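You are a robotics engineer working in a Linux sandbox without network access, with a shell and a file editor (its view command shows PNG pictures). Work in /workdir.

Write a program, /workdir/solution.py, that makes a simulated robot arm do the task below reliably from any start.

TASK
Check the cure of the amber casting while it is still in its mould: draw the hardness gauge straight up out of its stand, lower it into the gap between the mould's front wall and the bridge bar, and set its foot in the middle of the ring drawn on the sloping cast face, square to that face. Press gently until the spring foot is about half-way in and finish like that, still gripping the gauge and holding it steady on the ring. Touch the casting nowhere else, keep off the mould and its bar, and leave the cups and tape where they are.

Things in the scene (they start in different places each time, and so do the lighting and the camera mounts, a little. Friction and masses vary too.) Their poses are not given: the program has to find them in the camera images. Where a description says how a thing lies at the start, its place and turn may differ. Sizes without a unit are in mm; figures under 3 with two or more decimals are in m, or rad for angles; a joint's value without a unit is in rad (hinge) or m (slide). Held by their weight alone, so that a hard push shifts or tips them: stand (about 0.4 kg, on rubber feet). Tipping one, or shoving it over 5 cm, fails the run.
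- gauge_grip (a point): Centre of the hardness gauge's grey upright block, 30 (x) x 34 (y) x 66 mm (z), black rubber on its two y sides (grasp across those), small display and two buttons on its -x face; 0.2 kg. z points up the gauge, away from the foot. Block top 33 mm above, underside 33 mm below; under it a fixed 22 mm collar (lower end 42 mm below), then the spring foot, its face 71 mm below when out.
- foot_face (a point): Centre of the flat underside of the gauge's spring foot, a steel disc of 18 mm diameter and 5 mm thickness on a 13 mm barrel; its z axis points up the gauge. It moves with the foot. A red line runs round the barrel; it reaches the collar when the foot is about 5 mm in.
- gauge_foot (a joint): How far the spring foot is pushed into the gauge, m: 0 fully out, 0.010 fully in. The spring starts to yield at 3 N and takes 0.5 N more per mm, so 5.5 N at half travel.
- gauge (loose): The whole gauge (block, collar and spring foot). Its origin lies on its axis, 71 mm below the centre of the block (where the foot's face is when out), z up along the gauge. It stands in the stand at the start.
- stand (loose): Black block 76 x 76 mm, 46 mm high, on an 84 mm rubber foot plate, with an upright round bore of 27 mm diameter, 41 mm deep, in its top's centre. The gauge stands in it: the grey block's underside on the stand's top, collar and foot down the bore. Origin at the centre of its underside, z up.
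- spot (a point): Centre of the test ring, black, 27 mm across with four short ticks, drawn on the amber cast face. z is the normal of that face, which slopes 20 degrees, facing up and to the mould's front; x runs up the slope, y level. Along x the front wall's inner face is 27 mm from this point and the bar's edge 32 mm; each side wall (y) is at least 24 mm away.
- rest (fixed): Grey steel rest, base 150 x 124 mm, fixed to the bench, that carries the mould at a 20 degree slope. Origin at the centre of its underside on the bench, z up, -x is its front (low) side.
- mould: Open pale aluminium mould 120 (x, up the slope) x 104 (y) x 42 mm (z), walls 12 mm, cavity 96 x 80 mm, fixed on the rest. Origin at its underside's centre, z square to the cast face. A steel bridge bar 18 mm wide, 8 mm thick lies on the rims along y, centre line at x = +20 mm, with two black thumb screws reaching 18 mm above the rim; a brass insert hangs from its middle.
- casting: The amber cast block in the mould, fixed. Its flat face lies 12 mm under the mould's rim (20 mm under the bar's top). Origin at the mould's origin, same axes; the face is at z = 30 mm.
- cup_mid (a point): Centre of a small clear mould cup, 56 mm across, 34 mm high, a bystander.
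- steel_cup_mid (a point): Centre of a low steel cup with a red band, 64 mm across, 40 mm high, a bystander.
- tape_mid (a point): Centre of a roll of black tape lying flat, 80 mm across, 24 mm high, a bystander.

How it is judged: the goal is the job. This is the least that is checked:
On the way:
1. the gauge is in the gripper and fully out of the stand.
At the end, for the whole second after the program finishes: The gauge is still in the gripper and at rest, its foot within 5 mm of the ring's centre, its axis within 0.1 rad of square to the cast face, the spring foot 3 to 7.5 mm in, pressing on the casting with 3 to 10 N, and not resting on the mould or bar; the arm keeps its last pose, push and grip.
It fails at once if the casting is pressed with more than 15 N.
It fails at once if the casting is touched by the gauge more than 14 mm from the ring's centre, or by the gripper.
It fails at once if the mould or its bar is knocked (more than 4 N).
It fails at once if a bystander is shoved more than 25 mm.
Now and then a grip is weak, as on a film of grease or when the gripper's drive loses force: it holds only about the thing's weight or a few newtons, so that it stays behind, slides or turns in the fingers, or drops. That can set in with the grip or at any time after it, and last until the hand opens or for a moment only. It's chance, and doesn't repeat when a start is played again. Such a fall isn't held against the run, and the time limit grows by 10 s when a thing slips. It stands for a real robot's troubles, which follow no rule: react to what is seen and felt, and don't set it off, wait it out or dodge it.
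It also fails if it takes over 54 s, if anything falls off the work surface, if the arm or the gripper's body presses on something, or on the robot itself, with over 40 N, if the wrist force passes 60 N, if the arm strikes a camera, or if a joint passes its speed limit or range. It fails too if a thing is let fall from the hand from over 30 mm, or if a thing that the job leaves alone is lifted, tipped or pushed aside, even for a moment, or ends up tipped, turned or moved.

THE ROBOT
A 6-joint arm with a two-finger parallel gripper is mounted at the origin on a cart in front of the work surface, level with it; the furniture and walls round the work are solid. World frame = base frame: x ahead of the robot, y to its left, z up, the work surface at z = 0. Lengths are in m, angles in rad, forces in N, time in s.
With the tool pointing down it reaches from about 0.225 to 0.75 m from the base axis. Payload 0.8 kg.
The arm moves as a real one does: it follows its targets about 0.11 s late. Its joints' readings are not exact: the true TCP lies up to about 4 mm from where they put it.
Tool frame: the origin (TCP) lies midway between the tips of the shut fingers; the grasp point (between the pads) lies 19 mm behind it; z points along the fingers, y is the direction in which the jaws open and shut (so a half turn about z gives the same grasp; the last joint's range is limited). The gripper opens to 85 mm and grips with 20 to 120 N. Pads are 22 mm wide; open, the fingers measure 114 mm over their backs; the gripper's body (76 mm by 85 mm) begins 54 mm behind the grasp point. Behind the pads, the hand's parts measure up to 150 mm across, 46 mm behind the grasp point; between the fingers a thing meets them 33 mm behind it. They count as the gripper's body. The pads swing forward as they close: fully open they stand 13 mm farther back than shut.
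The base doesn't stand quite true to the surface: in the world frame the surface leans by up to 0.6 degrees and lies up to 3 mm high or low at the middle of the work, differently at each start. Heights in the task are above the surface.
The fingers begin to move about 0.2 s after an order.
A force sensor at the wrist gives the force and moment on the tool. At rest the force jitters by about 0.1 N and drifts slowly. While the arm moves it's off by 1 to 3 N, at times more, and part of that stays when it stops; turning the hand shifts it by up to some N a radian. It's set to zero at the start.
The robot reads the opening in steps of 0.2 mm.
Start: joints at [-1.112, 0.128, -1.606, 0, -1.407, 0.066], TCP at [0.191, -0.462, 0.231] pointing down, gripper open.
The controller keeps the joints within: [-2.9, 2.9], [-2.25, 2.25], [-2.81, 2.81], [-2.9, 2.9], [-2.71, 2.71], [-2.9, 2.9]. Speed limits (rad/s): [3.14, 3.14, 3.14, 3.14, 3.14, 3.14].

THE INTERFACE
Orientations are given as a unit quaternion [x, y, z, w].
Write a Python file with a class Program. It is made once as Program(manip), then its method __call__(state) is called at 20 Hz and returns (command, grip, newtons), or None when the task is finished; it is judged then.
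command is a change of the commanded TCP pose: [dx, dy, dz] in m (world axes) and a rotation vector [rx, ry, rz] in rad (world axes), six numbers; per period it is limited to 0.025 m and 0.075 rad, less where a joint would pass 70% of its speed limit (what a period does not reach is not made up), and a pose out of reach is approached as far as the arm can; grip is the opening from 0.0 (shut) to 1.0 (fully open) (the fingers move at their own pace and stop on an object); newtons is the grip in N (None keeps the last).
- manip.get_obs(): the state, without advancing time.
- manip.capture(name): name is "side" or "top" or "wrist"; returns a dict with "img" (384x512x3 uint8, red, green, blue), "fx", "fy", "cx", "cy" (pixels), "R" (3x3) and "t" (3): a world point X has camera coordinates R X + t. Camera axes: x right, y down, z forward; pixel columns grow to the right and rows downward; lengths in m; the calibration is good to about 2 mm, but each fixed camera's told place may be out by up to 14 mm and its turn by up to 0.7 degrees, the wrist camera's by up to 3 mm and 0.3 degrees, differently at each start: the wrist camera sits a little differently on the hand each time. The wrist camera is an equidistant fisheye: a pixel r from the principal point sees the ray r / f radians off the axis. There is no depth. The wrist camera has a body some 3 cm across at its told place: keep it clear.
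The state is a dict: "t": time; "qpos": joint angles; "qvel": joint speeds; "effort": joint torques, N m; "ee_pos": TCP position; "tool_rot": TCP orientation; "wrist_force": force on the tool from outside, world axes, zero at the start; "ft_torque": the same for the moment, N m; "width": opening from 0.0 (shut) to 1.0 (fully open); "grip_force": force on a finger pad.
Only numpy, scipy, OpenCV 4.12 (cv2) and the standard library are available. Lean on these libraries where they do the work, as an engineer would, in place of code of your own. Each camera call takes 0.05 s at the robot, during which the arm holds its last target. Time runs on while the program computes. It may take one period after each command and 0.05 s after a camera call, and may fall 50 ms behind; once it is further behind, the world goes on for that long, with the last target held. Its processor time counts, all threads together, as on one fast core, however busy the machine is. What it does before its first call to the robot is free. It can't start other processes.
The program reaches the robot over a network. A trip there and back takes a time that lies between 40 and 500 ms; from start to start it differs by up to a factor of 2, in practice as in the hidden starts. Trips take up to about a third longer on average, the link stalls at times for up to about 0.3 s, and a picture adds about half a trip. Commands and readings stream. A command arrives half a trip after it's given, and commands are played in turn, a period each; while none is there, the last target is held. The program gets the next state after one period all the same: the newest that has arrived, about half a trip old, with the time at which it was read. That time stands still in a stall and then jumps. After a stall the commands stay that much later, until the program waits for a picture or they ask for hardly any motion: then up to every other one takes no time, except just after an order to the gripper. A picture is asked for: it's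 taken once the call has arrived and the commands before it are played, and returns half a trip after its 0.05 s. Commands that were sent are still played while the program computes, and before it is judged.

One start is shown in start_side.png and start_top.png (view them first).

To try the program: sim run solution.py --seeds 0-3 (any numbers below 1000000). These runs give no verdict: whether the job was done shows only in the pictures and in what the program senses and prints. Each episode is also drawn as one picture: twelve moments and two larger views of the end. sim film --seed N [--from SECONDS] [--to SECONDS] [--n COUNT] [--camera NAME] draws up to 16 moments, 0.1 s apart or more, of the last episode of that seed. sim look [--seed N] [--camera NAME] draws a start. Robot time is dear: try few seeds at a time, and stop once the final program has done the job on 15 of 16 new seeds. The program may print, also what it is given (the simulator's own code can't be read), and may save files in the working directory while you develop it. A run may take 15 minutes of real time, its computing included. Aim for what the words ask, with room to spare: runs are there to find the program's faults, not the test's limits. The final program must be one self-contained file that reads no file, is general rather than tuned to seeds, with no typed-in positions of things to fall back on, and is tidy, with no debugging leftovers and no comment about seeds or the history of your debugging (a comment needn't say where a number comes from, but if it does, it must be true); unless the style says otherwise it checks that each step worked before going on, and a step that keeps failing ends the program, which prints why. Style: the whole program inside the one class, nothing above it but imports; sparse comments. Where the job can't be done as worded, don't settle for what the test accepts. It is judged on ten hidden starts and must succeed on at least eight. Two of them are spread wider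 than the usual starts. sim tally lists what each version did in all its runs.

View /workdir/start_side.png

View /workdir/start_top.png

```bash
cd /workdir; ls -la; sim --help; sim run --help; sim look --help; sim film --help; python3 -V; nproc
```

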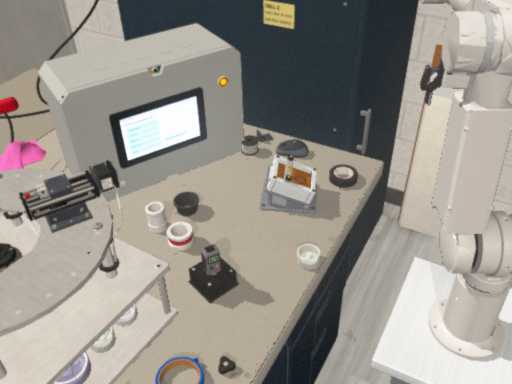

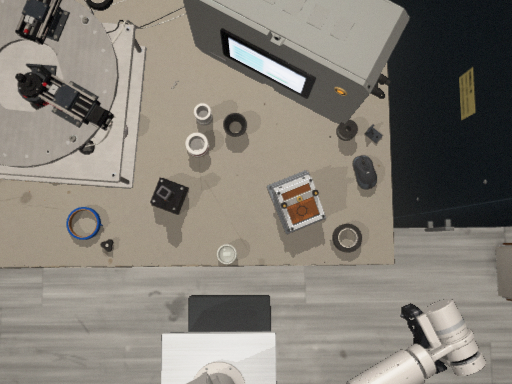

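```text
total 628
drwxr-xr-x  3 agent agent   4096 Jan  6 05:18 .
drwxr-xr-x 23 root  root    4096 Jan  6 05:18 ..
drwxr-xr-x  2 agent agent   4096 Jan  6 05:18 pics
-rw-r--r--  1 agent agent 309447 Jan  1  1970 start_side.png
-rw-r--r--  1 agent agent 317826 Jan  1  1970 start_top.png
usage: sim [-h] {run,look,film,tally} ...

positional arguments:
  {run,look,film,tally}

options:
  -h, --help            show this help message and exit
usage: sim run [-h] [--seeds SEEDS] [--film] program

positional arguments:
  program

options:
  -h, --help     show this help message and exit
  --seeds SEEDS
  --film
usage: sim look [-h] [--seed SEED] [--camera CAMERA]

options:
  -h, --help       show this help message and exit
  --seed SEED
  --camera CAMERA
usage: sim film [-h] [--seed SEED] [--from START] [--to STOP] [--n N]
                [--camera CAMERA]

options:
  -h, --help       show this help message and exit
  --seed SEED
  --from START
  --to STOP
  --n N
  --camera CAMERA
Python 3.13.15
4
```

```bash
cd /workdir; for s in 0 1 2 3; do sim look --seed $s; done; sim look --seed 0 --camera wrist; ls pics; sim tally; python3 -c "import cv2,scipy,numpy;print(cv2.__version__,scipy.__version__,numpy.__version__)"; pip list 2>/dev/null
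```

```text
picture: /workdir/pics/look_1.png
picture: /workdir/pics/look_2.png
picture: /workdir/pics/look_3.png
picture: /workdir/pics/look_4.png
picture: /workdir/pics/look_5.png
look_1.png
look_2.png
look_3.png
look_4.png
look_5.png
no runs yet
4.12.0 1.16.1 2.3.5
```

View /workdir/pics/look_1.png

View /workdir/pics/look_2.png

View /workdir/pics/look_3.png

View /workdir/pics/look_5.png

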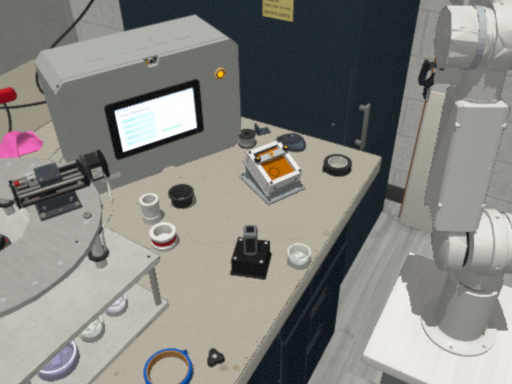

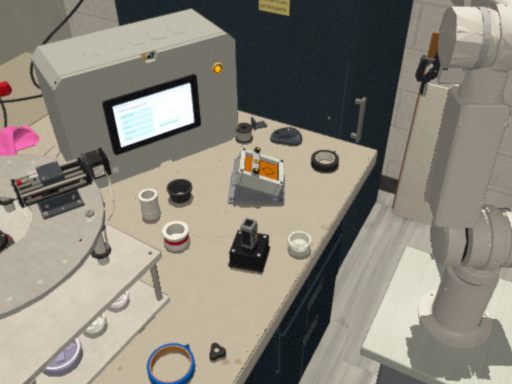

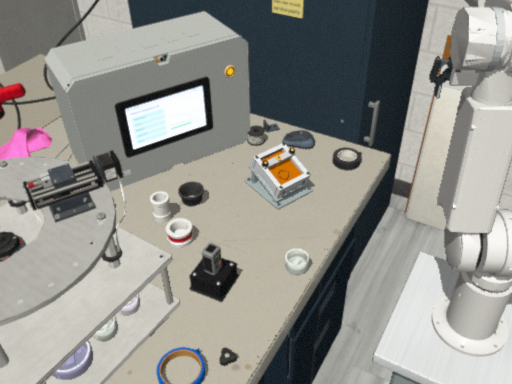

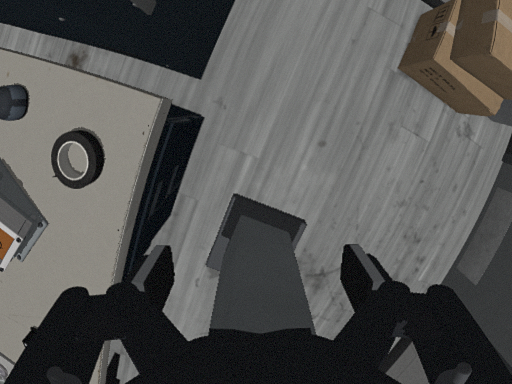

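```bash
cd /workdir; mkdir -p d; for s in $(seq 0 23); do f=$(sim look --seed $s --camera top | awk '{print $2}'); cp $f d/top_$s.png; done
python3 -c "
import cv2,numpy as np
im=[cv2.imread(f'd/top_{s}.png') for s in range(24)]
print(im[0].shape)
im=[cv2.resize(i[90:290,110:400],None,fx=1.3,fy=1.3) for i in im]
cv2.imwrite('d/m.png',np.vstack([np.hstack(im[i*4:i*4+4]) for i in range(6)]))"
cat > probe.py <<'E'
import numpy as np, pickle
class Program:
    def __init__(s,m):
        s.m=m; s.n=0
    def __call__(s,st):
        s.n+=1
        if s.n==1:
            print(st)
            d={'st':st}
            for c in ('side','top','wrist'):
                d[c]=s.m.capture(c); print(c,{k:v for k,v in d[c].items() if k!='img'}, s.m.get_obs()['t'])
            pickle.dump(d,open('/workdir/d/probe.pkl','wb'))
        print(st['t'])
        if s.n>5: return None
        return np.zeros(6),1.0,None
E
sim run probe.py --seeds 0
```

View /workdir/d/m.png

```text
(384, 512, 3)
seed 0: ran (2.1 s)
  peaks (forces smoothed over 0.04 s; joint_speed as a share of its limit): {'wrist_N': 0.01, 'joint_speed': 0.0}
  printed:
    {'t': 0.0, 'qpos': array([-1.11229828e+00,  1.28229712e-01, -1.60731082e+00,  1.41993942e-04,
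           -1.40699591e+00,  6.58970343e-02]), 'qvel': array([ 0.00080673, -0.00059648, -0.00121499, -0.00070856, -0.00122869,
            0.00022809]), 'effort': array([-3.12873617e-02, -1.75426233e+01,  1.27438869e+01, -5.39668604e-01,
            5.21538030e-03,  7.91902222e-03]), 'ee_pos': array([ 0.19126568, -0.46160913,  0.23085331]), 'tool_rot': array([ 8.31491381e-01, -5.55537448e-01, -3.73739339e-04, -2.96492635e-04]), 'wrist_force': array([0., 0., 0.]), 'ft_torque': array([-7.87187021e-05, -1.10759729e-03,  6.69997118e-04]), 'grip_force': 0.0, 'width': 1.0000585480093676}
    side {'fx': 530.7458504163229, 'fy': 530.7458504163229, 'cx': 257.73129197853336, 'cy': 187.26222753324186, 'R': array([[-0.87249447, -0.48850703, -0.01069067],
           [-0.30624846,  0.56375957, -0.7670639 ],
           [ 0.38074308, -0.66598501, -0.64148163]]), 't': array([0.41269367, 0.27359717, 1.10060473])} 0.125
    top {'fx': 494.33529017159333, 'fy': 494.33529017159333, 'cx': 249.71627705143314, 'cy': 193.31504452540912, 'R': array([[-0.00302155, -0.99998569, -0.00441489],
           [-0.99527463,  0.00343573, -0.09703922],
           [ 0.097053  ,  0.00410082, -0.99527077]]), 't': array([-0.0762063 ,  0.56207641,  1.3424163 ])} 0.2667
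    wrist {'fx': 297.3186396354542, 'fy': 297.3186396354542, 'cx': 254.54726807578749, 'cy': 192.86503140479414, 'R': array([[-9.23546771e-01, -3.83485374e-01, -5.73591050e-04],
           [-3.67831254e-01,  8.85422019e-01,  2.84126762e-01],
           [-1.08450587e-01,  2.62615338e-01, -9.58786553e-01]]), 't': array([2.41044403e-04, 4.42184127e-01, 5.20319085e-01])} 0.4583
    0.0
    0.5
    0.55
    0.5917
    0.6417
    0.6917
seed 0 drawn, picture: /workdir/pics/film_1_0.png
1 run
```

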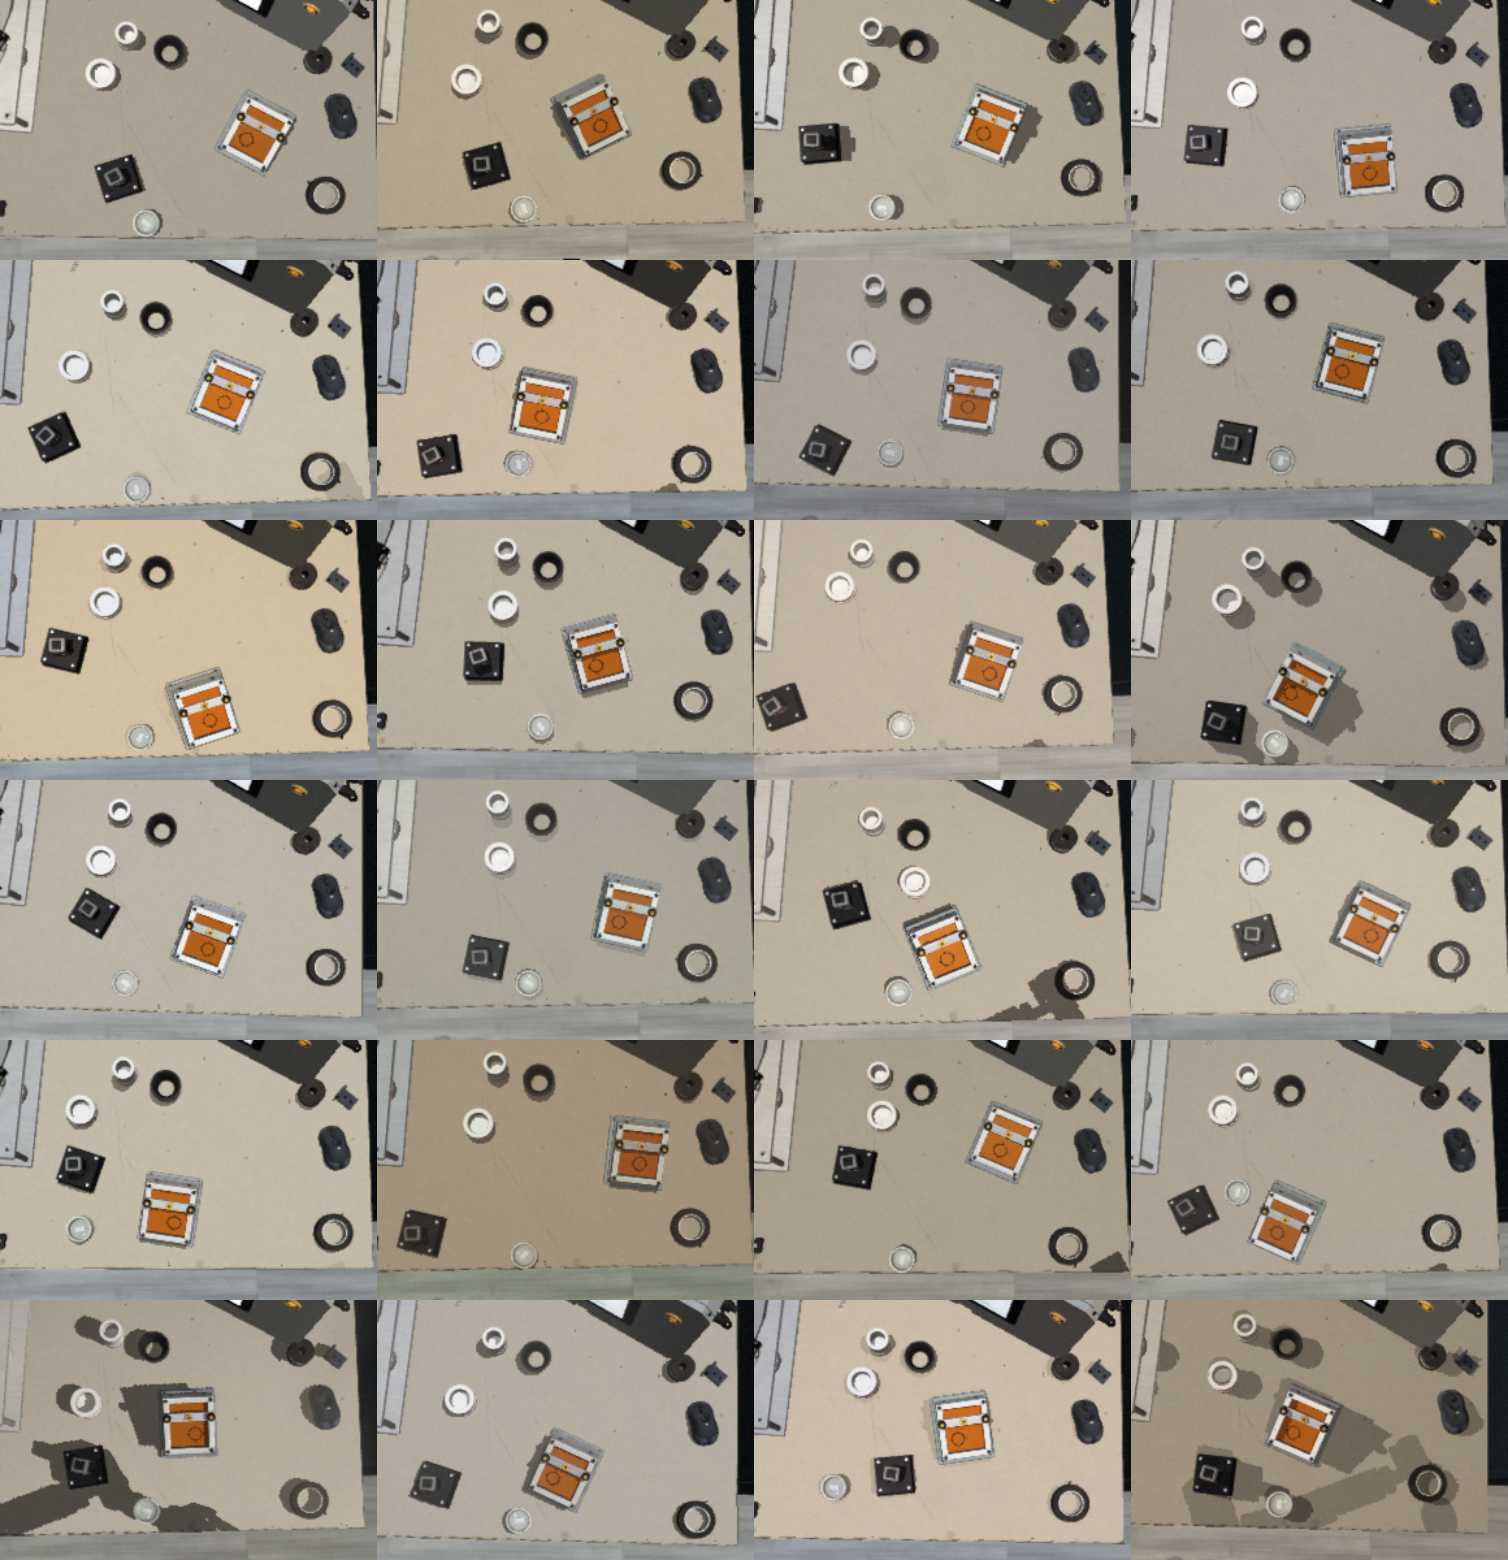

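```bash
cd /workdir; python3 -c "
import pickle,numpy as np,cv2
from scipy.spatial.transform import Rotation as Ro
np.set_printoptions(precision=4,suppress=True)
d=pickle.load(open('d/probe.pkl','rb'));st=d['st'];T=Ro.from_quat(st['tool_rot']).as_matrix();print(T)
w=d['wrist'];C=-w['R'].T@w['t'];print(T.T@(C-st['ee_pos']));print(T.T@w['R'].T)
for c in('side','top'):print(-d[c]['R'].T@d[c]['t'])
c=d['top']
for uv,z in (((202,227),.06),((305,190),.06),((120,100),0),((400,280),0)):
  r=c['R'].T@np.array([(uv[0]-c['cx'])/c['fx'],(uv[1]-c['cy'])/c['fy'],1]);C=-c['R'].T@c['t'];print(C+r*(z-C[2])/r[2])
a=cv2.resize(c['img'][150:270,160:360,::-1],None,fx=6,fy=6,interpolation=cv2.INTER_CUBIC)
b=cv2.resize(d['side']['img'][130:290,160:360,::-1],None,fx=6,fy=6,interpolation=cv2.INTER_CUBIC)
cv2.imwrite('d/a.png',np.vstack([a,b]))
"
```

View /workdir/d/a.png

View /workdir/pics/film_1_0.png

```text
[[ 0.3828 -0.9238 -0.0003]
 [-0.9238 -0.3828  0.0009]
 [-0.001  -0.0001 -1.    ]]
[ 0.072  -0.0005 -0.1425]
[[ 0.0008 -0.9591 -0.2832]
 [ 1.      0.0009 -0.0003]
 [ 0.0005 -0.2832  0.9591]]
[0.0248 0.7803 0.9203]
[ 0.4289 -0.0836  1.3903]
[0.4681 0.0503 0.06  ]
[ 0.5671 -0.2277  0.06  ]
[0.836  0.2951 0.    ]
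[ 0.3214 -0.4942  0.    ]
```

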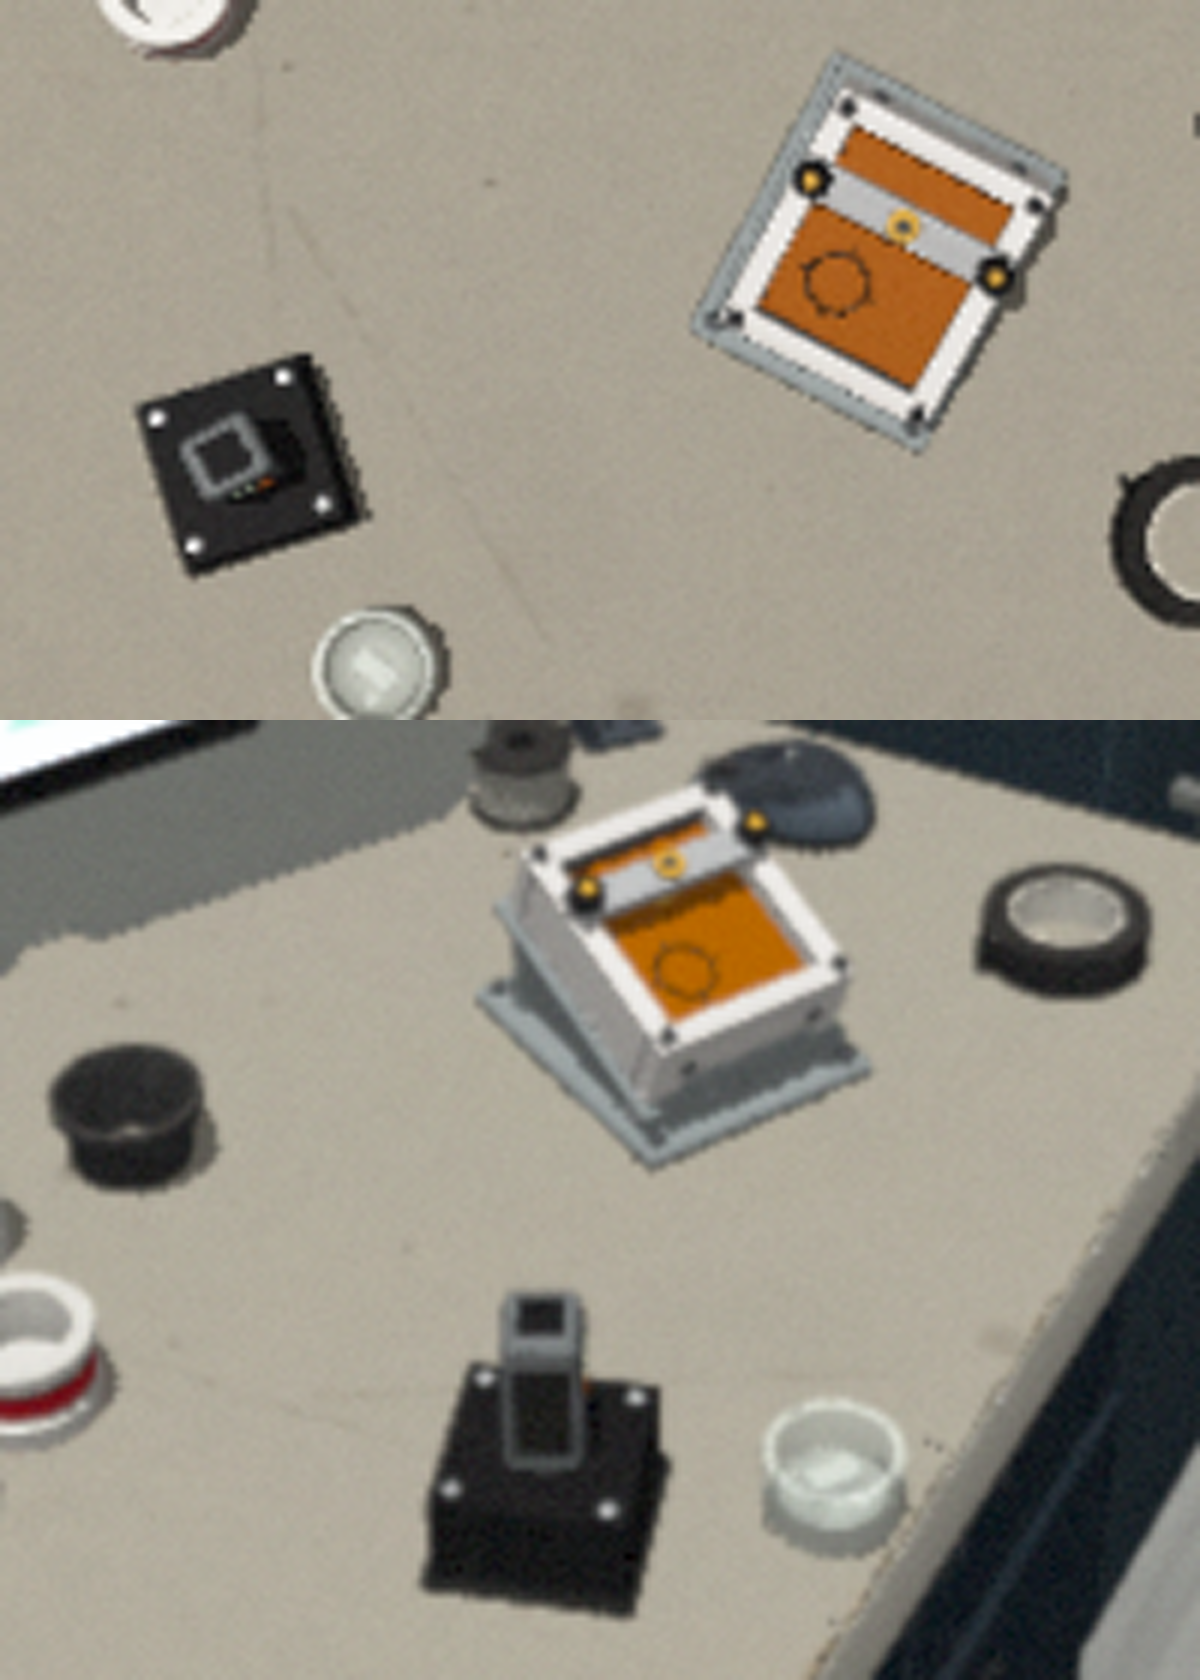

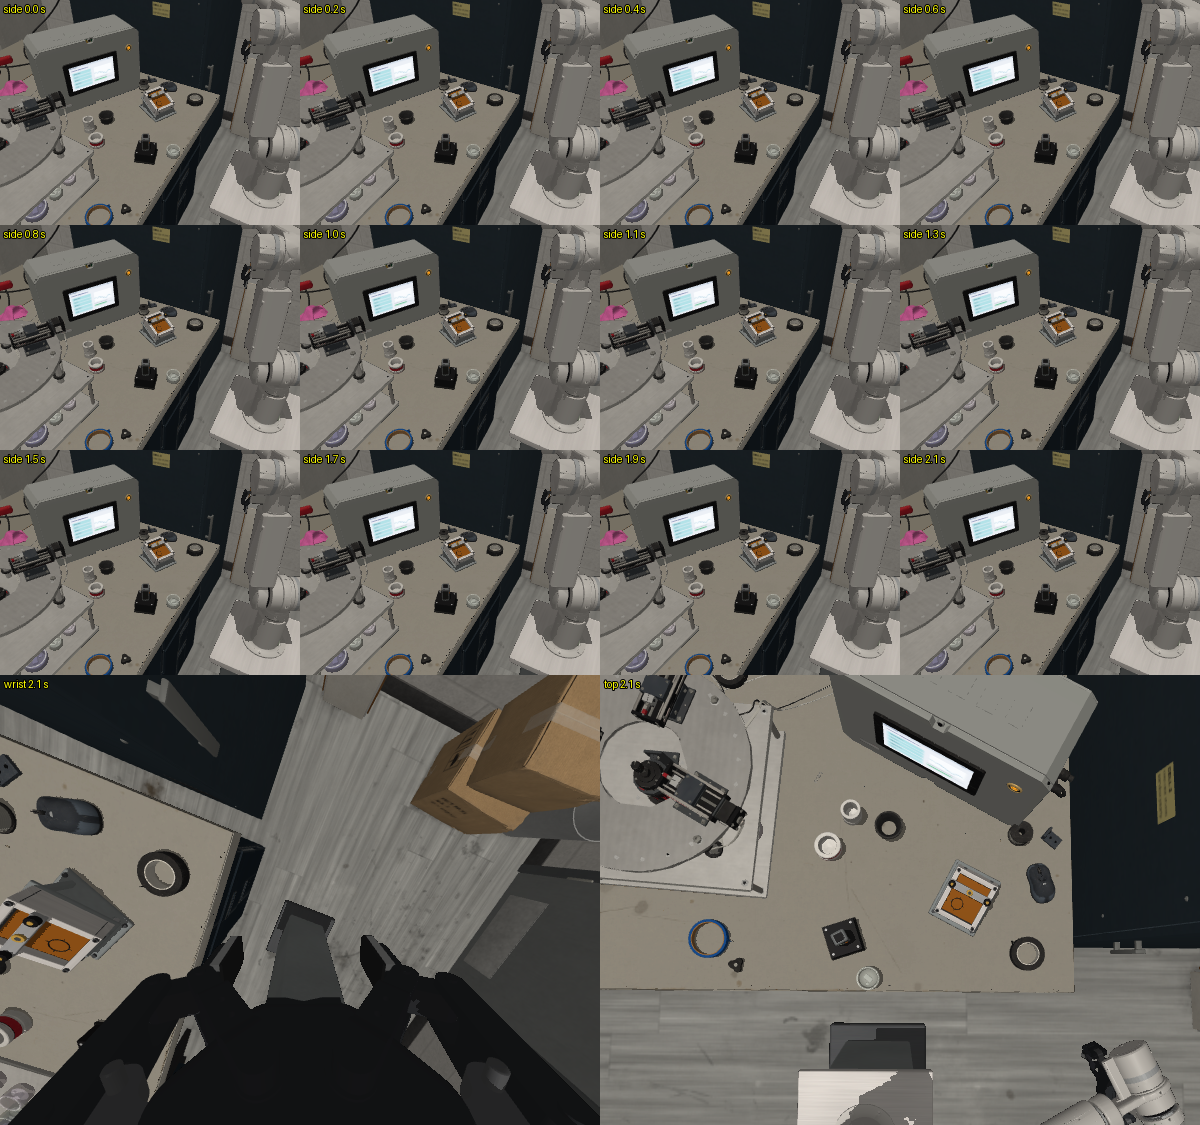

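```bash
cd /workdir; for s in $(seq 24 63); do f=$(sim look --seed $s --camera top | awk '{print $2}'); mv $f d/top_$s.png; done
cat > d/coarse.py <<'E'
import cv2,numpy as np,pickle,time
cam=pickle.load(open('d/probe.pkl','rb'))['top']
def project(cam,P):
    c=P@cam['R'].T+cam['t']
    return np.stack([cam['fx']*c[...,0]/c[...,2]+cam['cx'],cam['fy']*c[...,1]/c[...,2]+cam['cy']],-1)
def plan(cam,z,step=.002):
    x,y=np.meshgrid(np.arange(.25,.85,step),np.arange(-.5,.45,step),indexing='ij')
    P=np.stack([x,y,np.full_like(x,z)],-1);uv=project(cam,P).astype(np.float32)
    return cv2.remap(cam['img'],uv[...,0],uv[...,1],cv2.INTER_LINEAR),P
out=[]
for s in range(64):
    cam['img']=cv2.imread(f'd/top_{s}.png')[...,::-1].copy()
    t=time.time()
    im,P=plan(cam,.046)
    g=np.log(im.max(2).astype(np.float32)+20)
    u,v=np.meshgrid(*[np.arange(-25,26)*2.]*2,indexing='ij')
    res=[]
    for a in np.radians(np.arange(-45,45,5)):
        x,y=abs(u*np.cos(a)+v*np.sin(a)),abs(-u*np.sin(a)+v*np.cos(a))
        m=np.maximum(x,y)
        dots=np.exp(-((x-29)**2+(y-29)**2)/(2*3.**2)); dots/=dots.sum()
        dark=((m<37)&(m>24)&(np.hypot(x-29,y-29)>7))*1.;dark/=dark.sum()
        rim=((m>42)&(m<48))*1.;rim/=rim.sum()
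        f=lambda k:cv2.filter2D(g,-1,k.astype(np.float32))
        sc=np.minimum(f(dots-dark),f(rim-dark)*1.5)
        i=np.unravel_index(sc.argmax(),sc.shape);res.append((sc[i],a,i,sc))
    b=max(res,key=lambda r:r[0]); allm=np.max([r[3] for r in res],0); i=b[2]; allm[max(0,i[0]-25):i[0]+25,max(0,i[1]-25):i[1]+25]=0
    im2,P2=plan(cam,.07)
    h=cv2.cvtColor(im2,cv2.COLOR_RGB2HSV)
    m=((h[...,0]>5)&(h[...,0]<22)&(h[...,1]>135)&(h[...,2]>35)).astype(np.uint8)
    n,lab,st,ce=cv2.connectedComponentsWithStats(m);o=np.argsort(-st[1:,4])[:3]+1
    print(s,P[i].round(3),round(np.degrees(b[1])),round(b[0],2),round(allm.max(),2),st[o,4],P2[tuple(ce[o[0]][::-1].astype(int))].round(3),round(time.time()-t,2))
    if s>=24: out.append(cam['img'][110:280,110:380,::-1])
cv2.imwrite('d/m.png',np.vstack([np.hstack(out[i*5:i*5+5]) for i in range(8)]))
E
python3 d/coarse.py
```

View /workdir/d/m.png

```text
0 [ 0.848 -0.48   0.046] -45 0.66 0.64 [1063  358   64] [ 0.542 -0.224  0.07 ] 0.25
1 [ 0.522 -0.5    0.046] -45 0.82 0.66 [1028  370   61] [ 0.576 -0.164  0.07 ] 0.24
2 [ 0.512 -0.5    0.046] -45 0.65 0.64 [1032  351   59] [ 0.558 -0.184  0.07 ] 0.23
3 [0.778 0.354 0.046] 15 0.6 0.57 [964 358  56] [ 0.476 -0.194  0.07 ] 0.21
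4 [ 0.486 -0.5    0.046] -45 0.87 0.77 [1053  365   64] [ 0.544 -0.164  0.07 ] 0.22
5 [ 0.492 -0.5    0.046] -45 0.97 0.71 [984 357  94] [ 0.512 -0.04   0.07 ] 0.22
6 [0.8   0.36  0.046] 15 0.55 0.53 [949 327  40] [ 0.532 -0.148  0.07 ] 0.21
7 [ 0.762 -0.01   0.046] -5 0.67 0.67 [1087  371   41] [ 0.604 -0.15   0.07 ] 0.22
8 [ 0.494 -0.5    0.046] -45 0.88 0.73 [994 359  96] [ 0.422 -0.132  0.07 ] 0.22
9 [ 0.848 -0.478  0.046] -45 0.91 0.68 [1000  350   66] [ 0.538 -0.168  0.07 ] 0.21
10 [0.464 0.238 0.046] -5 0.52 0.51 [966 337  69] [ 0.522 -0.18   0.07 ] 0.22
11 [0.768 0.354 0.046] 15 0.66 0.64 [1002  356   67] [ 0.472 -0.044  0.07 ] 0.22
12 [0.568 0.112 0.046] -30 0.65 0.62 [978 340  59] [ 0.49  -0.124  0.07 ] 0.22
13 [0.472 0.08  0.046] -10 0.46 0.46 [994 344  10] [ 0.538 -0.216  0.07 ] 0.22
14 [0.574 0.102 0.046] -10 0.67 0.66 [1025  355   80] [ 0.466 -0.102  0.07 ] 0.22
15 [ 0.84  -0.486  0.046] -20 0.57 0.47 [1023  353   53] [ 0.518 -0.19   0.07 ] 0.23
16 [0.562 0.13  0.046] 10 0.72 0.63 [960 348  72] [ 0.46  -0.048  0.07 ] 0.22
17 [ 0.522 -0.5    0.046] 0 0.54 0.5 [1064  370   15] [ 0.58  -0.244  0.07 ] 0.22
18 [0.568 0.086 0.046] 15 0.73 0.61 [1067  352   76] [ 0.608 -0.214  0.07 ] 0.22
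19 [ 0.496 -0.5    0.046] -45 0.79 0.54 [915 334  60] [ 0.436 -0.01   0.07 ] 0.23
20 [0.77  0.376 0.046] 15 0.6 0.56 [1010  338   69] [ 0.56  -0.094  0.07 ] 0.22
21 [ 0.468 -0.486  0.046] 35 0.58 0.49 [928 320  43] [ 0.462 -0.078  0.07 ] 0.23
22 [ 0.476 -0.5    0.046] -30 0.75 0.63 [988 353  71] [ 0.55 -0.14  0.07] 0.23
23 [0.478 0.132 0.046] -5 0.72 0.64 [1013  348   86] [ 0.558 -0.048  0.07 ] 0.23
24 [ 0.848 -0.5    0.046] -5 0.83 0.68 [970 310  61] [ 0.484 -0.118  0.07 ] 0.23
25 [0.798 0.362 0.046] 15 0.53 0.47 [945 277  45] [ 0.524 -0.216  0.07 ] 0.23
26 [ 0.486 -0.5    0.046] -45 0.71 0.61 [947 338  41] [ 0.45  -0.152  0.07 ] 0.21
27 [0.44  0.23  0.046] 15 0.75 0.63 [990 337  65] [ 0.55  -0.198  0.07 ] 0.22
28 [0.612 0.074 0.046] -40 0.75 0.66 [1004  349   54] [ 0.482 -0.084  0.07 ] 0.23
29 [0.472 0.142 0.046] 40 0.72 0.65 [995 356  81] [ 0.488 -0.036  0.07 ] 0.22
30 [ 0.764 -0.498  0.046] -5 0.59 0.57 [943 338  61] [ 0.476 -0.222  0.07 ] 0.21
31 [0.5   0.152 0.046] 30 0.67 0.66 [1005  340   75] [ 0.558 -0.158  0.07 ] 0.22
32 [0.516 0.088 0.046] -10 0.65 0.63 [1016  354   55] [ 0.534 -0.12   0.07 ] 0.22
33 [ 0.824 -0.48   0.046] -45 0.77 0.72 [984 347  52] [ 0.512 -0.098  0.07 ] 0.21
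34 [ 0.846 -0.5    0.046] -45 0.52 0.5 [924 340  13] [ 0.45  -0.142  0.07 ] 0.22
35 [ 0.49  -0.5    0.046] -45 0.65 0.47 [930 336  42] [ 0.506 -0.258  0.07 ] 0.22
36 [0.768 0.344 0.046] 15 0.61 0.57 [979 340  70] [ 0.466 -0.246  0.07 ] 0.22
37 [0.772 0.344 0.046] 15 0.64 0.62 [970 349  69] [ 0.478 -0.184  0.07 ] 0.23
38 [0.77  0.358 0.046] 15 0.56 0.53 [1023  352   48] [ 0.522 -0.226  0.07 ] 0.23
39 [0.438 0.104 0.046] 40 0.67 0.64 [941 346  42] [ 0.432 -0.14   0.07 ] 0.23
40 [0.79  0.342 0.046] 15 0.62 0.54 [1021  356   52] [ 0.482 -0.19   0.07 ] 0.23
41 [ 0.468 -0.5    0.046] -45 0.53 0.52 [979 335  41] [ 0.522 -0.15   0.07 ] 0.22
42 [ 0.456 -0.5    0.046] -45 0.6 0.49 [966 317  40] [ 0.526 -0.232  0.07 ] 0.22
43 [ 0.514 -0.5    0.046] -45 0.67 0.67 [979 355  84] [ 0.454 -0.196  0.07 ] 0.21
44 [0.494 0.148 0.046] -5 0.68 0.64 [989 340  86] [ 0.6   -0.242  0.07 ] 0.21
45 [ 0.482 -0.5    0.046] -45 0.72 0.65 [1019  333   75] [ 0.53  -0.042  0.07 ] 0.22
46 [0.514 0.178 0.046] -40 0.77 0.67 [1064  362   43] [ 0.572 -0.288  0.07 ] 0.23
47 [0.46  0.11  0.046] 40 0.65 0.64 [1049  364   41] [ 0.55  -0.088  0.07 ] 0.22
48 [ 0.49  -0.5    0.046] -45 0.71 0.69 [1023  346  106] [ 0.598 -0.166  0.07 ] 0.23
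49 [ 0.476 -0.5    0.046] 0 0.54 0.49 [995 335  42] [ 0.574 -0.152  0.07 ] 0.22
50 [0.53  0.028 0.046] 25 0.72 0.63 [960 336  61] [ 0.576 -0.188  0.07 ] 0.22
51 [0.48  0.164 0.046] -40 0.71 0.67 [1041  363   93] [ 0.548 -0.206  0.07 ] 0.22
52 [0.562 0.09  0.046] 25 0.68 0.66 [993 335  54] [ 0.536 -0.154  0.07 ] 0.23
53 [0.552 0.062 0.046] 15 0.72 0.62 [988 345  69] [ 0.522 -0.162  0.07 ] 0.22
54 [0.776 0.356 0.046] 15 0.54 0.43 [913 300  38] [ 0.56  -0.222  0.07 ] 0.23
55 [ 0.742 -0.016  0.046] 5 0.65 0.65 [1040  359   86] [ 0.518 -0.066  0.07 ] 0.23
56 [0.442 0.18  0.046] -25 0.72 0.63 [923 329  55] [ 0.452 -0.184  0.07 ] 0.22
57 [0.404 0.144 0.046] 5 0.68 0.63 [997 355  62] [ 0.46  -0.062  0.07 ] 0.22
58 [ 0.752 -0.012  0.046] -25 0.44 0.44 [962 330  41] [0.58  0.008 0.07 ] 0.24
59 [ 0.486 -0.486  0.046] 40 0.58 0.55 [1046  346   49] [ 0.636 -0.178  0.07 ] 0.23
60 [ 0.848 -0.496  0.046] 0 0.49 0.43 [1001  336   48] [ 0.636 -0.262  0.07 ] 0.23
61 [0.786 0.35  0.046] 15 0.65 0.63 [991 355  29] [ 0.476 -0.128  0.07 ] 0.22
62 [0.476 0.088 0.046] -45 0.8 0.65 [987 352  65] [ 0.424 -0.132  0.07 ] 0.23
63 [ 0.49  -0.5    0.046] 0 0.53 0.46 [971 342  44] [ 0.548 -0.072  0.07 ] 0.23
```

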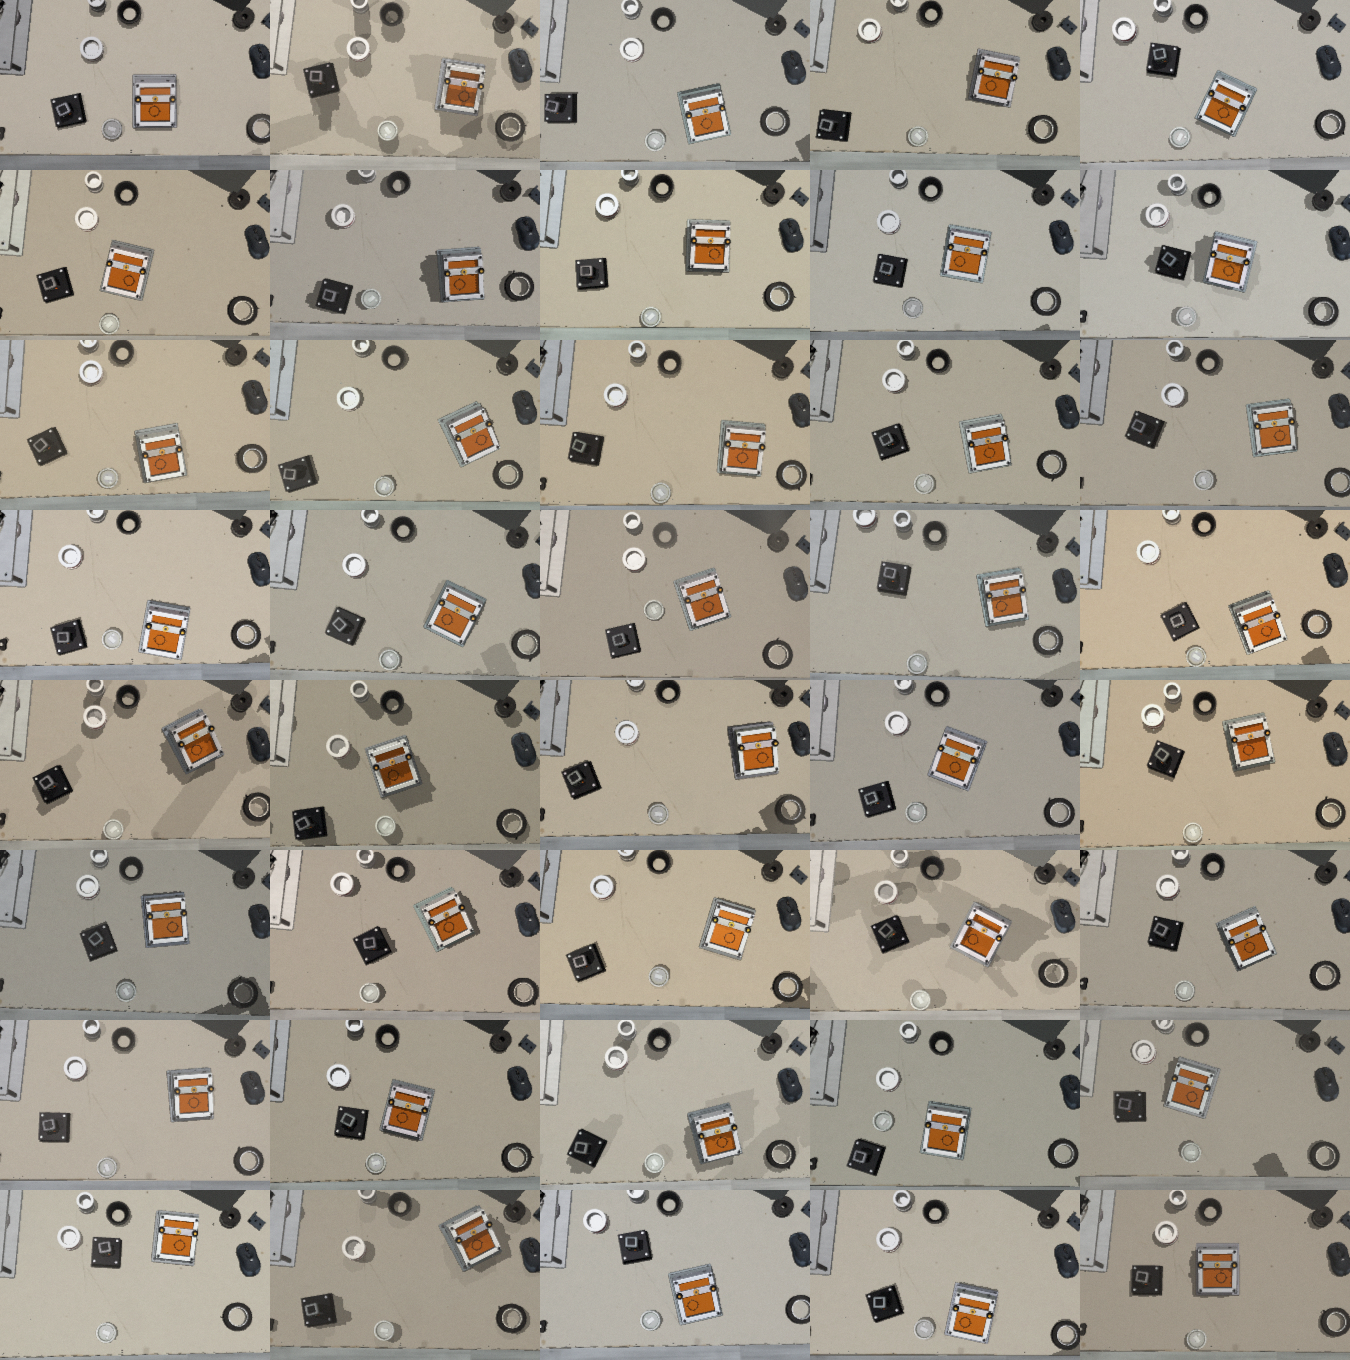

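```bash
cd /workdir; cat > probe.py <<'E'
import numpy as np, pickle
from scipy.spatial.transform import Rotation as Ro
class Program:
    def __init__(s,m):
        s.m=m; s.g=None; s.grip=1.0; s.N=60; s.d={}; s.log=[]
    def __call__(s,st):
        s.st=st; s.log.append(st)
        if s.g is None:
            s.p=np.array(st['ee_pos']); s.R=Ro.from_quat(st['tool_rot']); s.g=s.run()
        c=next(s.g,None)
        if c is None:
            s.d['log']=s.log; pickle.dump(s.d,open('/workdir/d/p2.pkl','wb')); return None
        return c,s.grip,s.N
    def move(s,p,R,v=.25,w=.8):
        dp=np.array(p)-s.p; dr=(R*s.R.inv()).as_rotvec()
        n=int(max(np.linalg.norm(dp)/v,np.linalg.norm(dr)/w,.2)*20*1.57)+1
        for k in np.diff(.5-.5*np.cos(np.linspace(0,np.pi,n+1))): yield np.r_[dp,dr]*k
        s.p=np.array(p); s.R=R
        for _ in range(10): yield np.zeros(6)
        print(round(s.st['t'],2),s.st['ee_pos']-s.p,(Ro.from_quat(s.st['tool_rot'])*R.inv()).as_rotvec().round(4),s.st['qpos'].round(2),s.st['wrist_force'].round(2))
    def shot(s,n): s.d[n]=s.m.capture('wrist'); s.d[n]['st']=s.m.get_obs()
    def run(s):
        T=lambda yaw,pitch:Ro.from_euler('ZY',[yaw,pitch],degrees=True)*Ro.from_euler('x',np.pi)
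        yield from s.move([.3,-.4,.25],s.R)
        yield from s.move([.53,-.22,.17],T(-25,0)); s.shot('m1')
        yield from s.move([.53,-.22,.13],T(-25,0)); s.shot('m2')
        yield from s.move([.5,-.1,.2],T(0,0))
        yield from s.move([.46,.05,.2],T(18,0)); s.shot('s1')
        yield from s.move([.46,.05,.16],T(18,20)); s.shot('s2')
        yield from s.move([.46,.05,.135],T(18,20)); s.shot('s3')
        yield from s.move([.46,.05,.17],T(18,-30)); s.shot('s4')
        s.grip=0.
        yield from s.move([.46,.05,.2],T(18,0)); s.shot('s5')
E
sim run probe.py --seeds 0; python3 -c "
import pickle,numpy as np,cv2
d=pickle.load(open('d/p2.pkl','rb'))
im=[cv2.resize(d[k]['img'][40:340,106:406,::-1],None,fx=2.2,fy=2.2,interpolation=cv2.INTER_CUBIC) for k in ('m1','m2','s1','s2','s4','s5')]
cv2.imwrite('d/a.png',np.vstack([np.hstack(im[:3]),np.hstack(im[3:])]))"
```

View /workdir/d/a.png

```text
seed 0: ran (15.91 s)
  peaks (forces smoothed over 0.04 s; joint_speed as a share of its limit): {'wrist_N': 1.1, 'joint_speed': 0.29}
  printed:
    1.26 [ 0.00015286 -0.00014096  0.00038142] [-0.0008 -0.0003  0.0002] [-0.86  0.12 -1.57  0.   -1.45  0.32] [ 0.16  0.04 -0.11]
    3.72 [-7.12175330e-05 -5.56048487e-04  5.36301333e-04] [-0.0006 -0.0008 -0.0003] [-0.34  0.36 -1.46 -0.   -1.32  0.1 ] [-1.54  0.22 -0.25]
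    4.75 [-0.00020854 -0.00025261 -0.00016131] [-0.0002  0.0004  0.0001] [-0.34  0.39 -1.51 -0.   -1.23  0.1 ] [-1.06 -0.44  0.36]
    6.32 [ 0.00019815 -0.00024629  0.00051604] [-0.0002 -0.0012  0.0004] [-0.13  0.17 -1.63 -0.   -1.34 -0.13] [-1.3  -0.37 -0.53]
    7.83 [ 3.39723509e-05 -1.79771383e-04  4.31394647e-04] [ 0.0005 -0.0008  0.0002] [ 0.18  0.04 -1.77  0.   -1.33 -0.14] [-1.47 -0.53  0.07]
    9.22 [ 2.16381126e-05 -4.67210083e-04  5.30914397e-04] [ 0.0003 -0.0013 -0.0002] [ 0.2   0.36 -1.54 -0.04 -1.59 -0.1 ] [-1.9  -1.25  0.24]
    10.24 [-1.74339077e-04 -3.65828124e-04 -1.72266270e-05] [-0.      0.0003  0.0001] [ 0.2   0.38 -1.56 -0.04 -1.54 -0.1 ] [-1.57 -0.9   0.55]
    12.67 [ 0.00028877 -0.00026402  0.0007593 ] [ 0.0001 -0.0015  0.0002] [ 0.11 -0.32 -2.24  0.15 -0.72 -0.29] [-1.65 -0.69 -0.59]
    14.39 [-1.34296783e-04 -4.62338851e-04  2.26455771e-06] [ 0.0002 -0.0002 -0.0002] [ 0.18  0.04 -1.77  0.   -1.33 -0.14] [-1.78 -0.83 -0.19]
seed 0 drawn, picture: /workdir/pics/film_2_0.png
1 run
```

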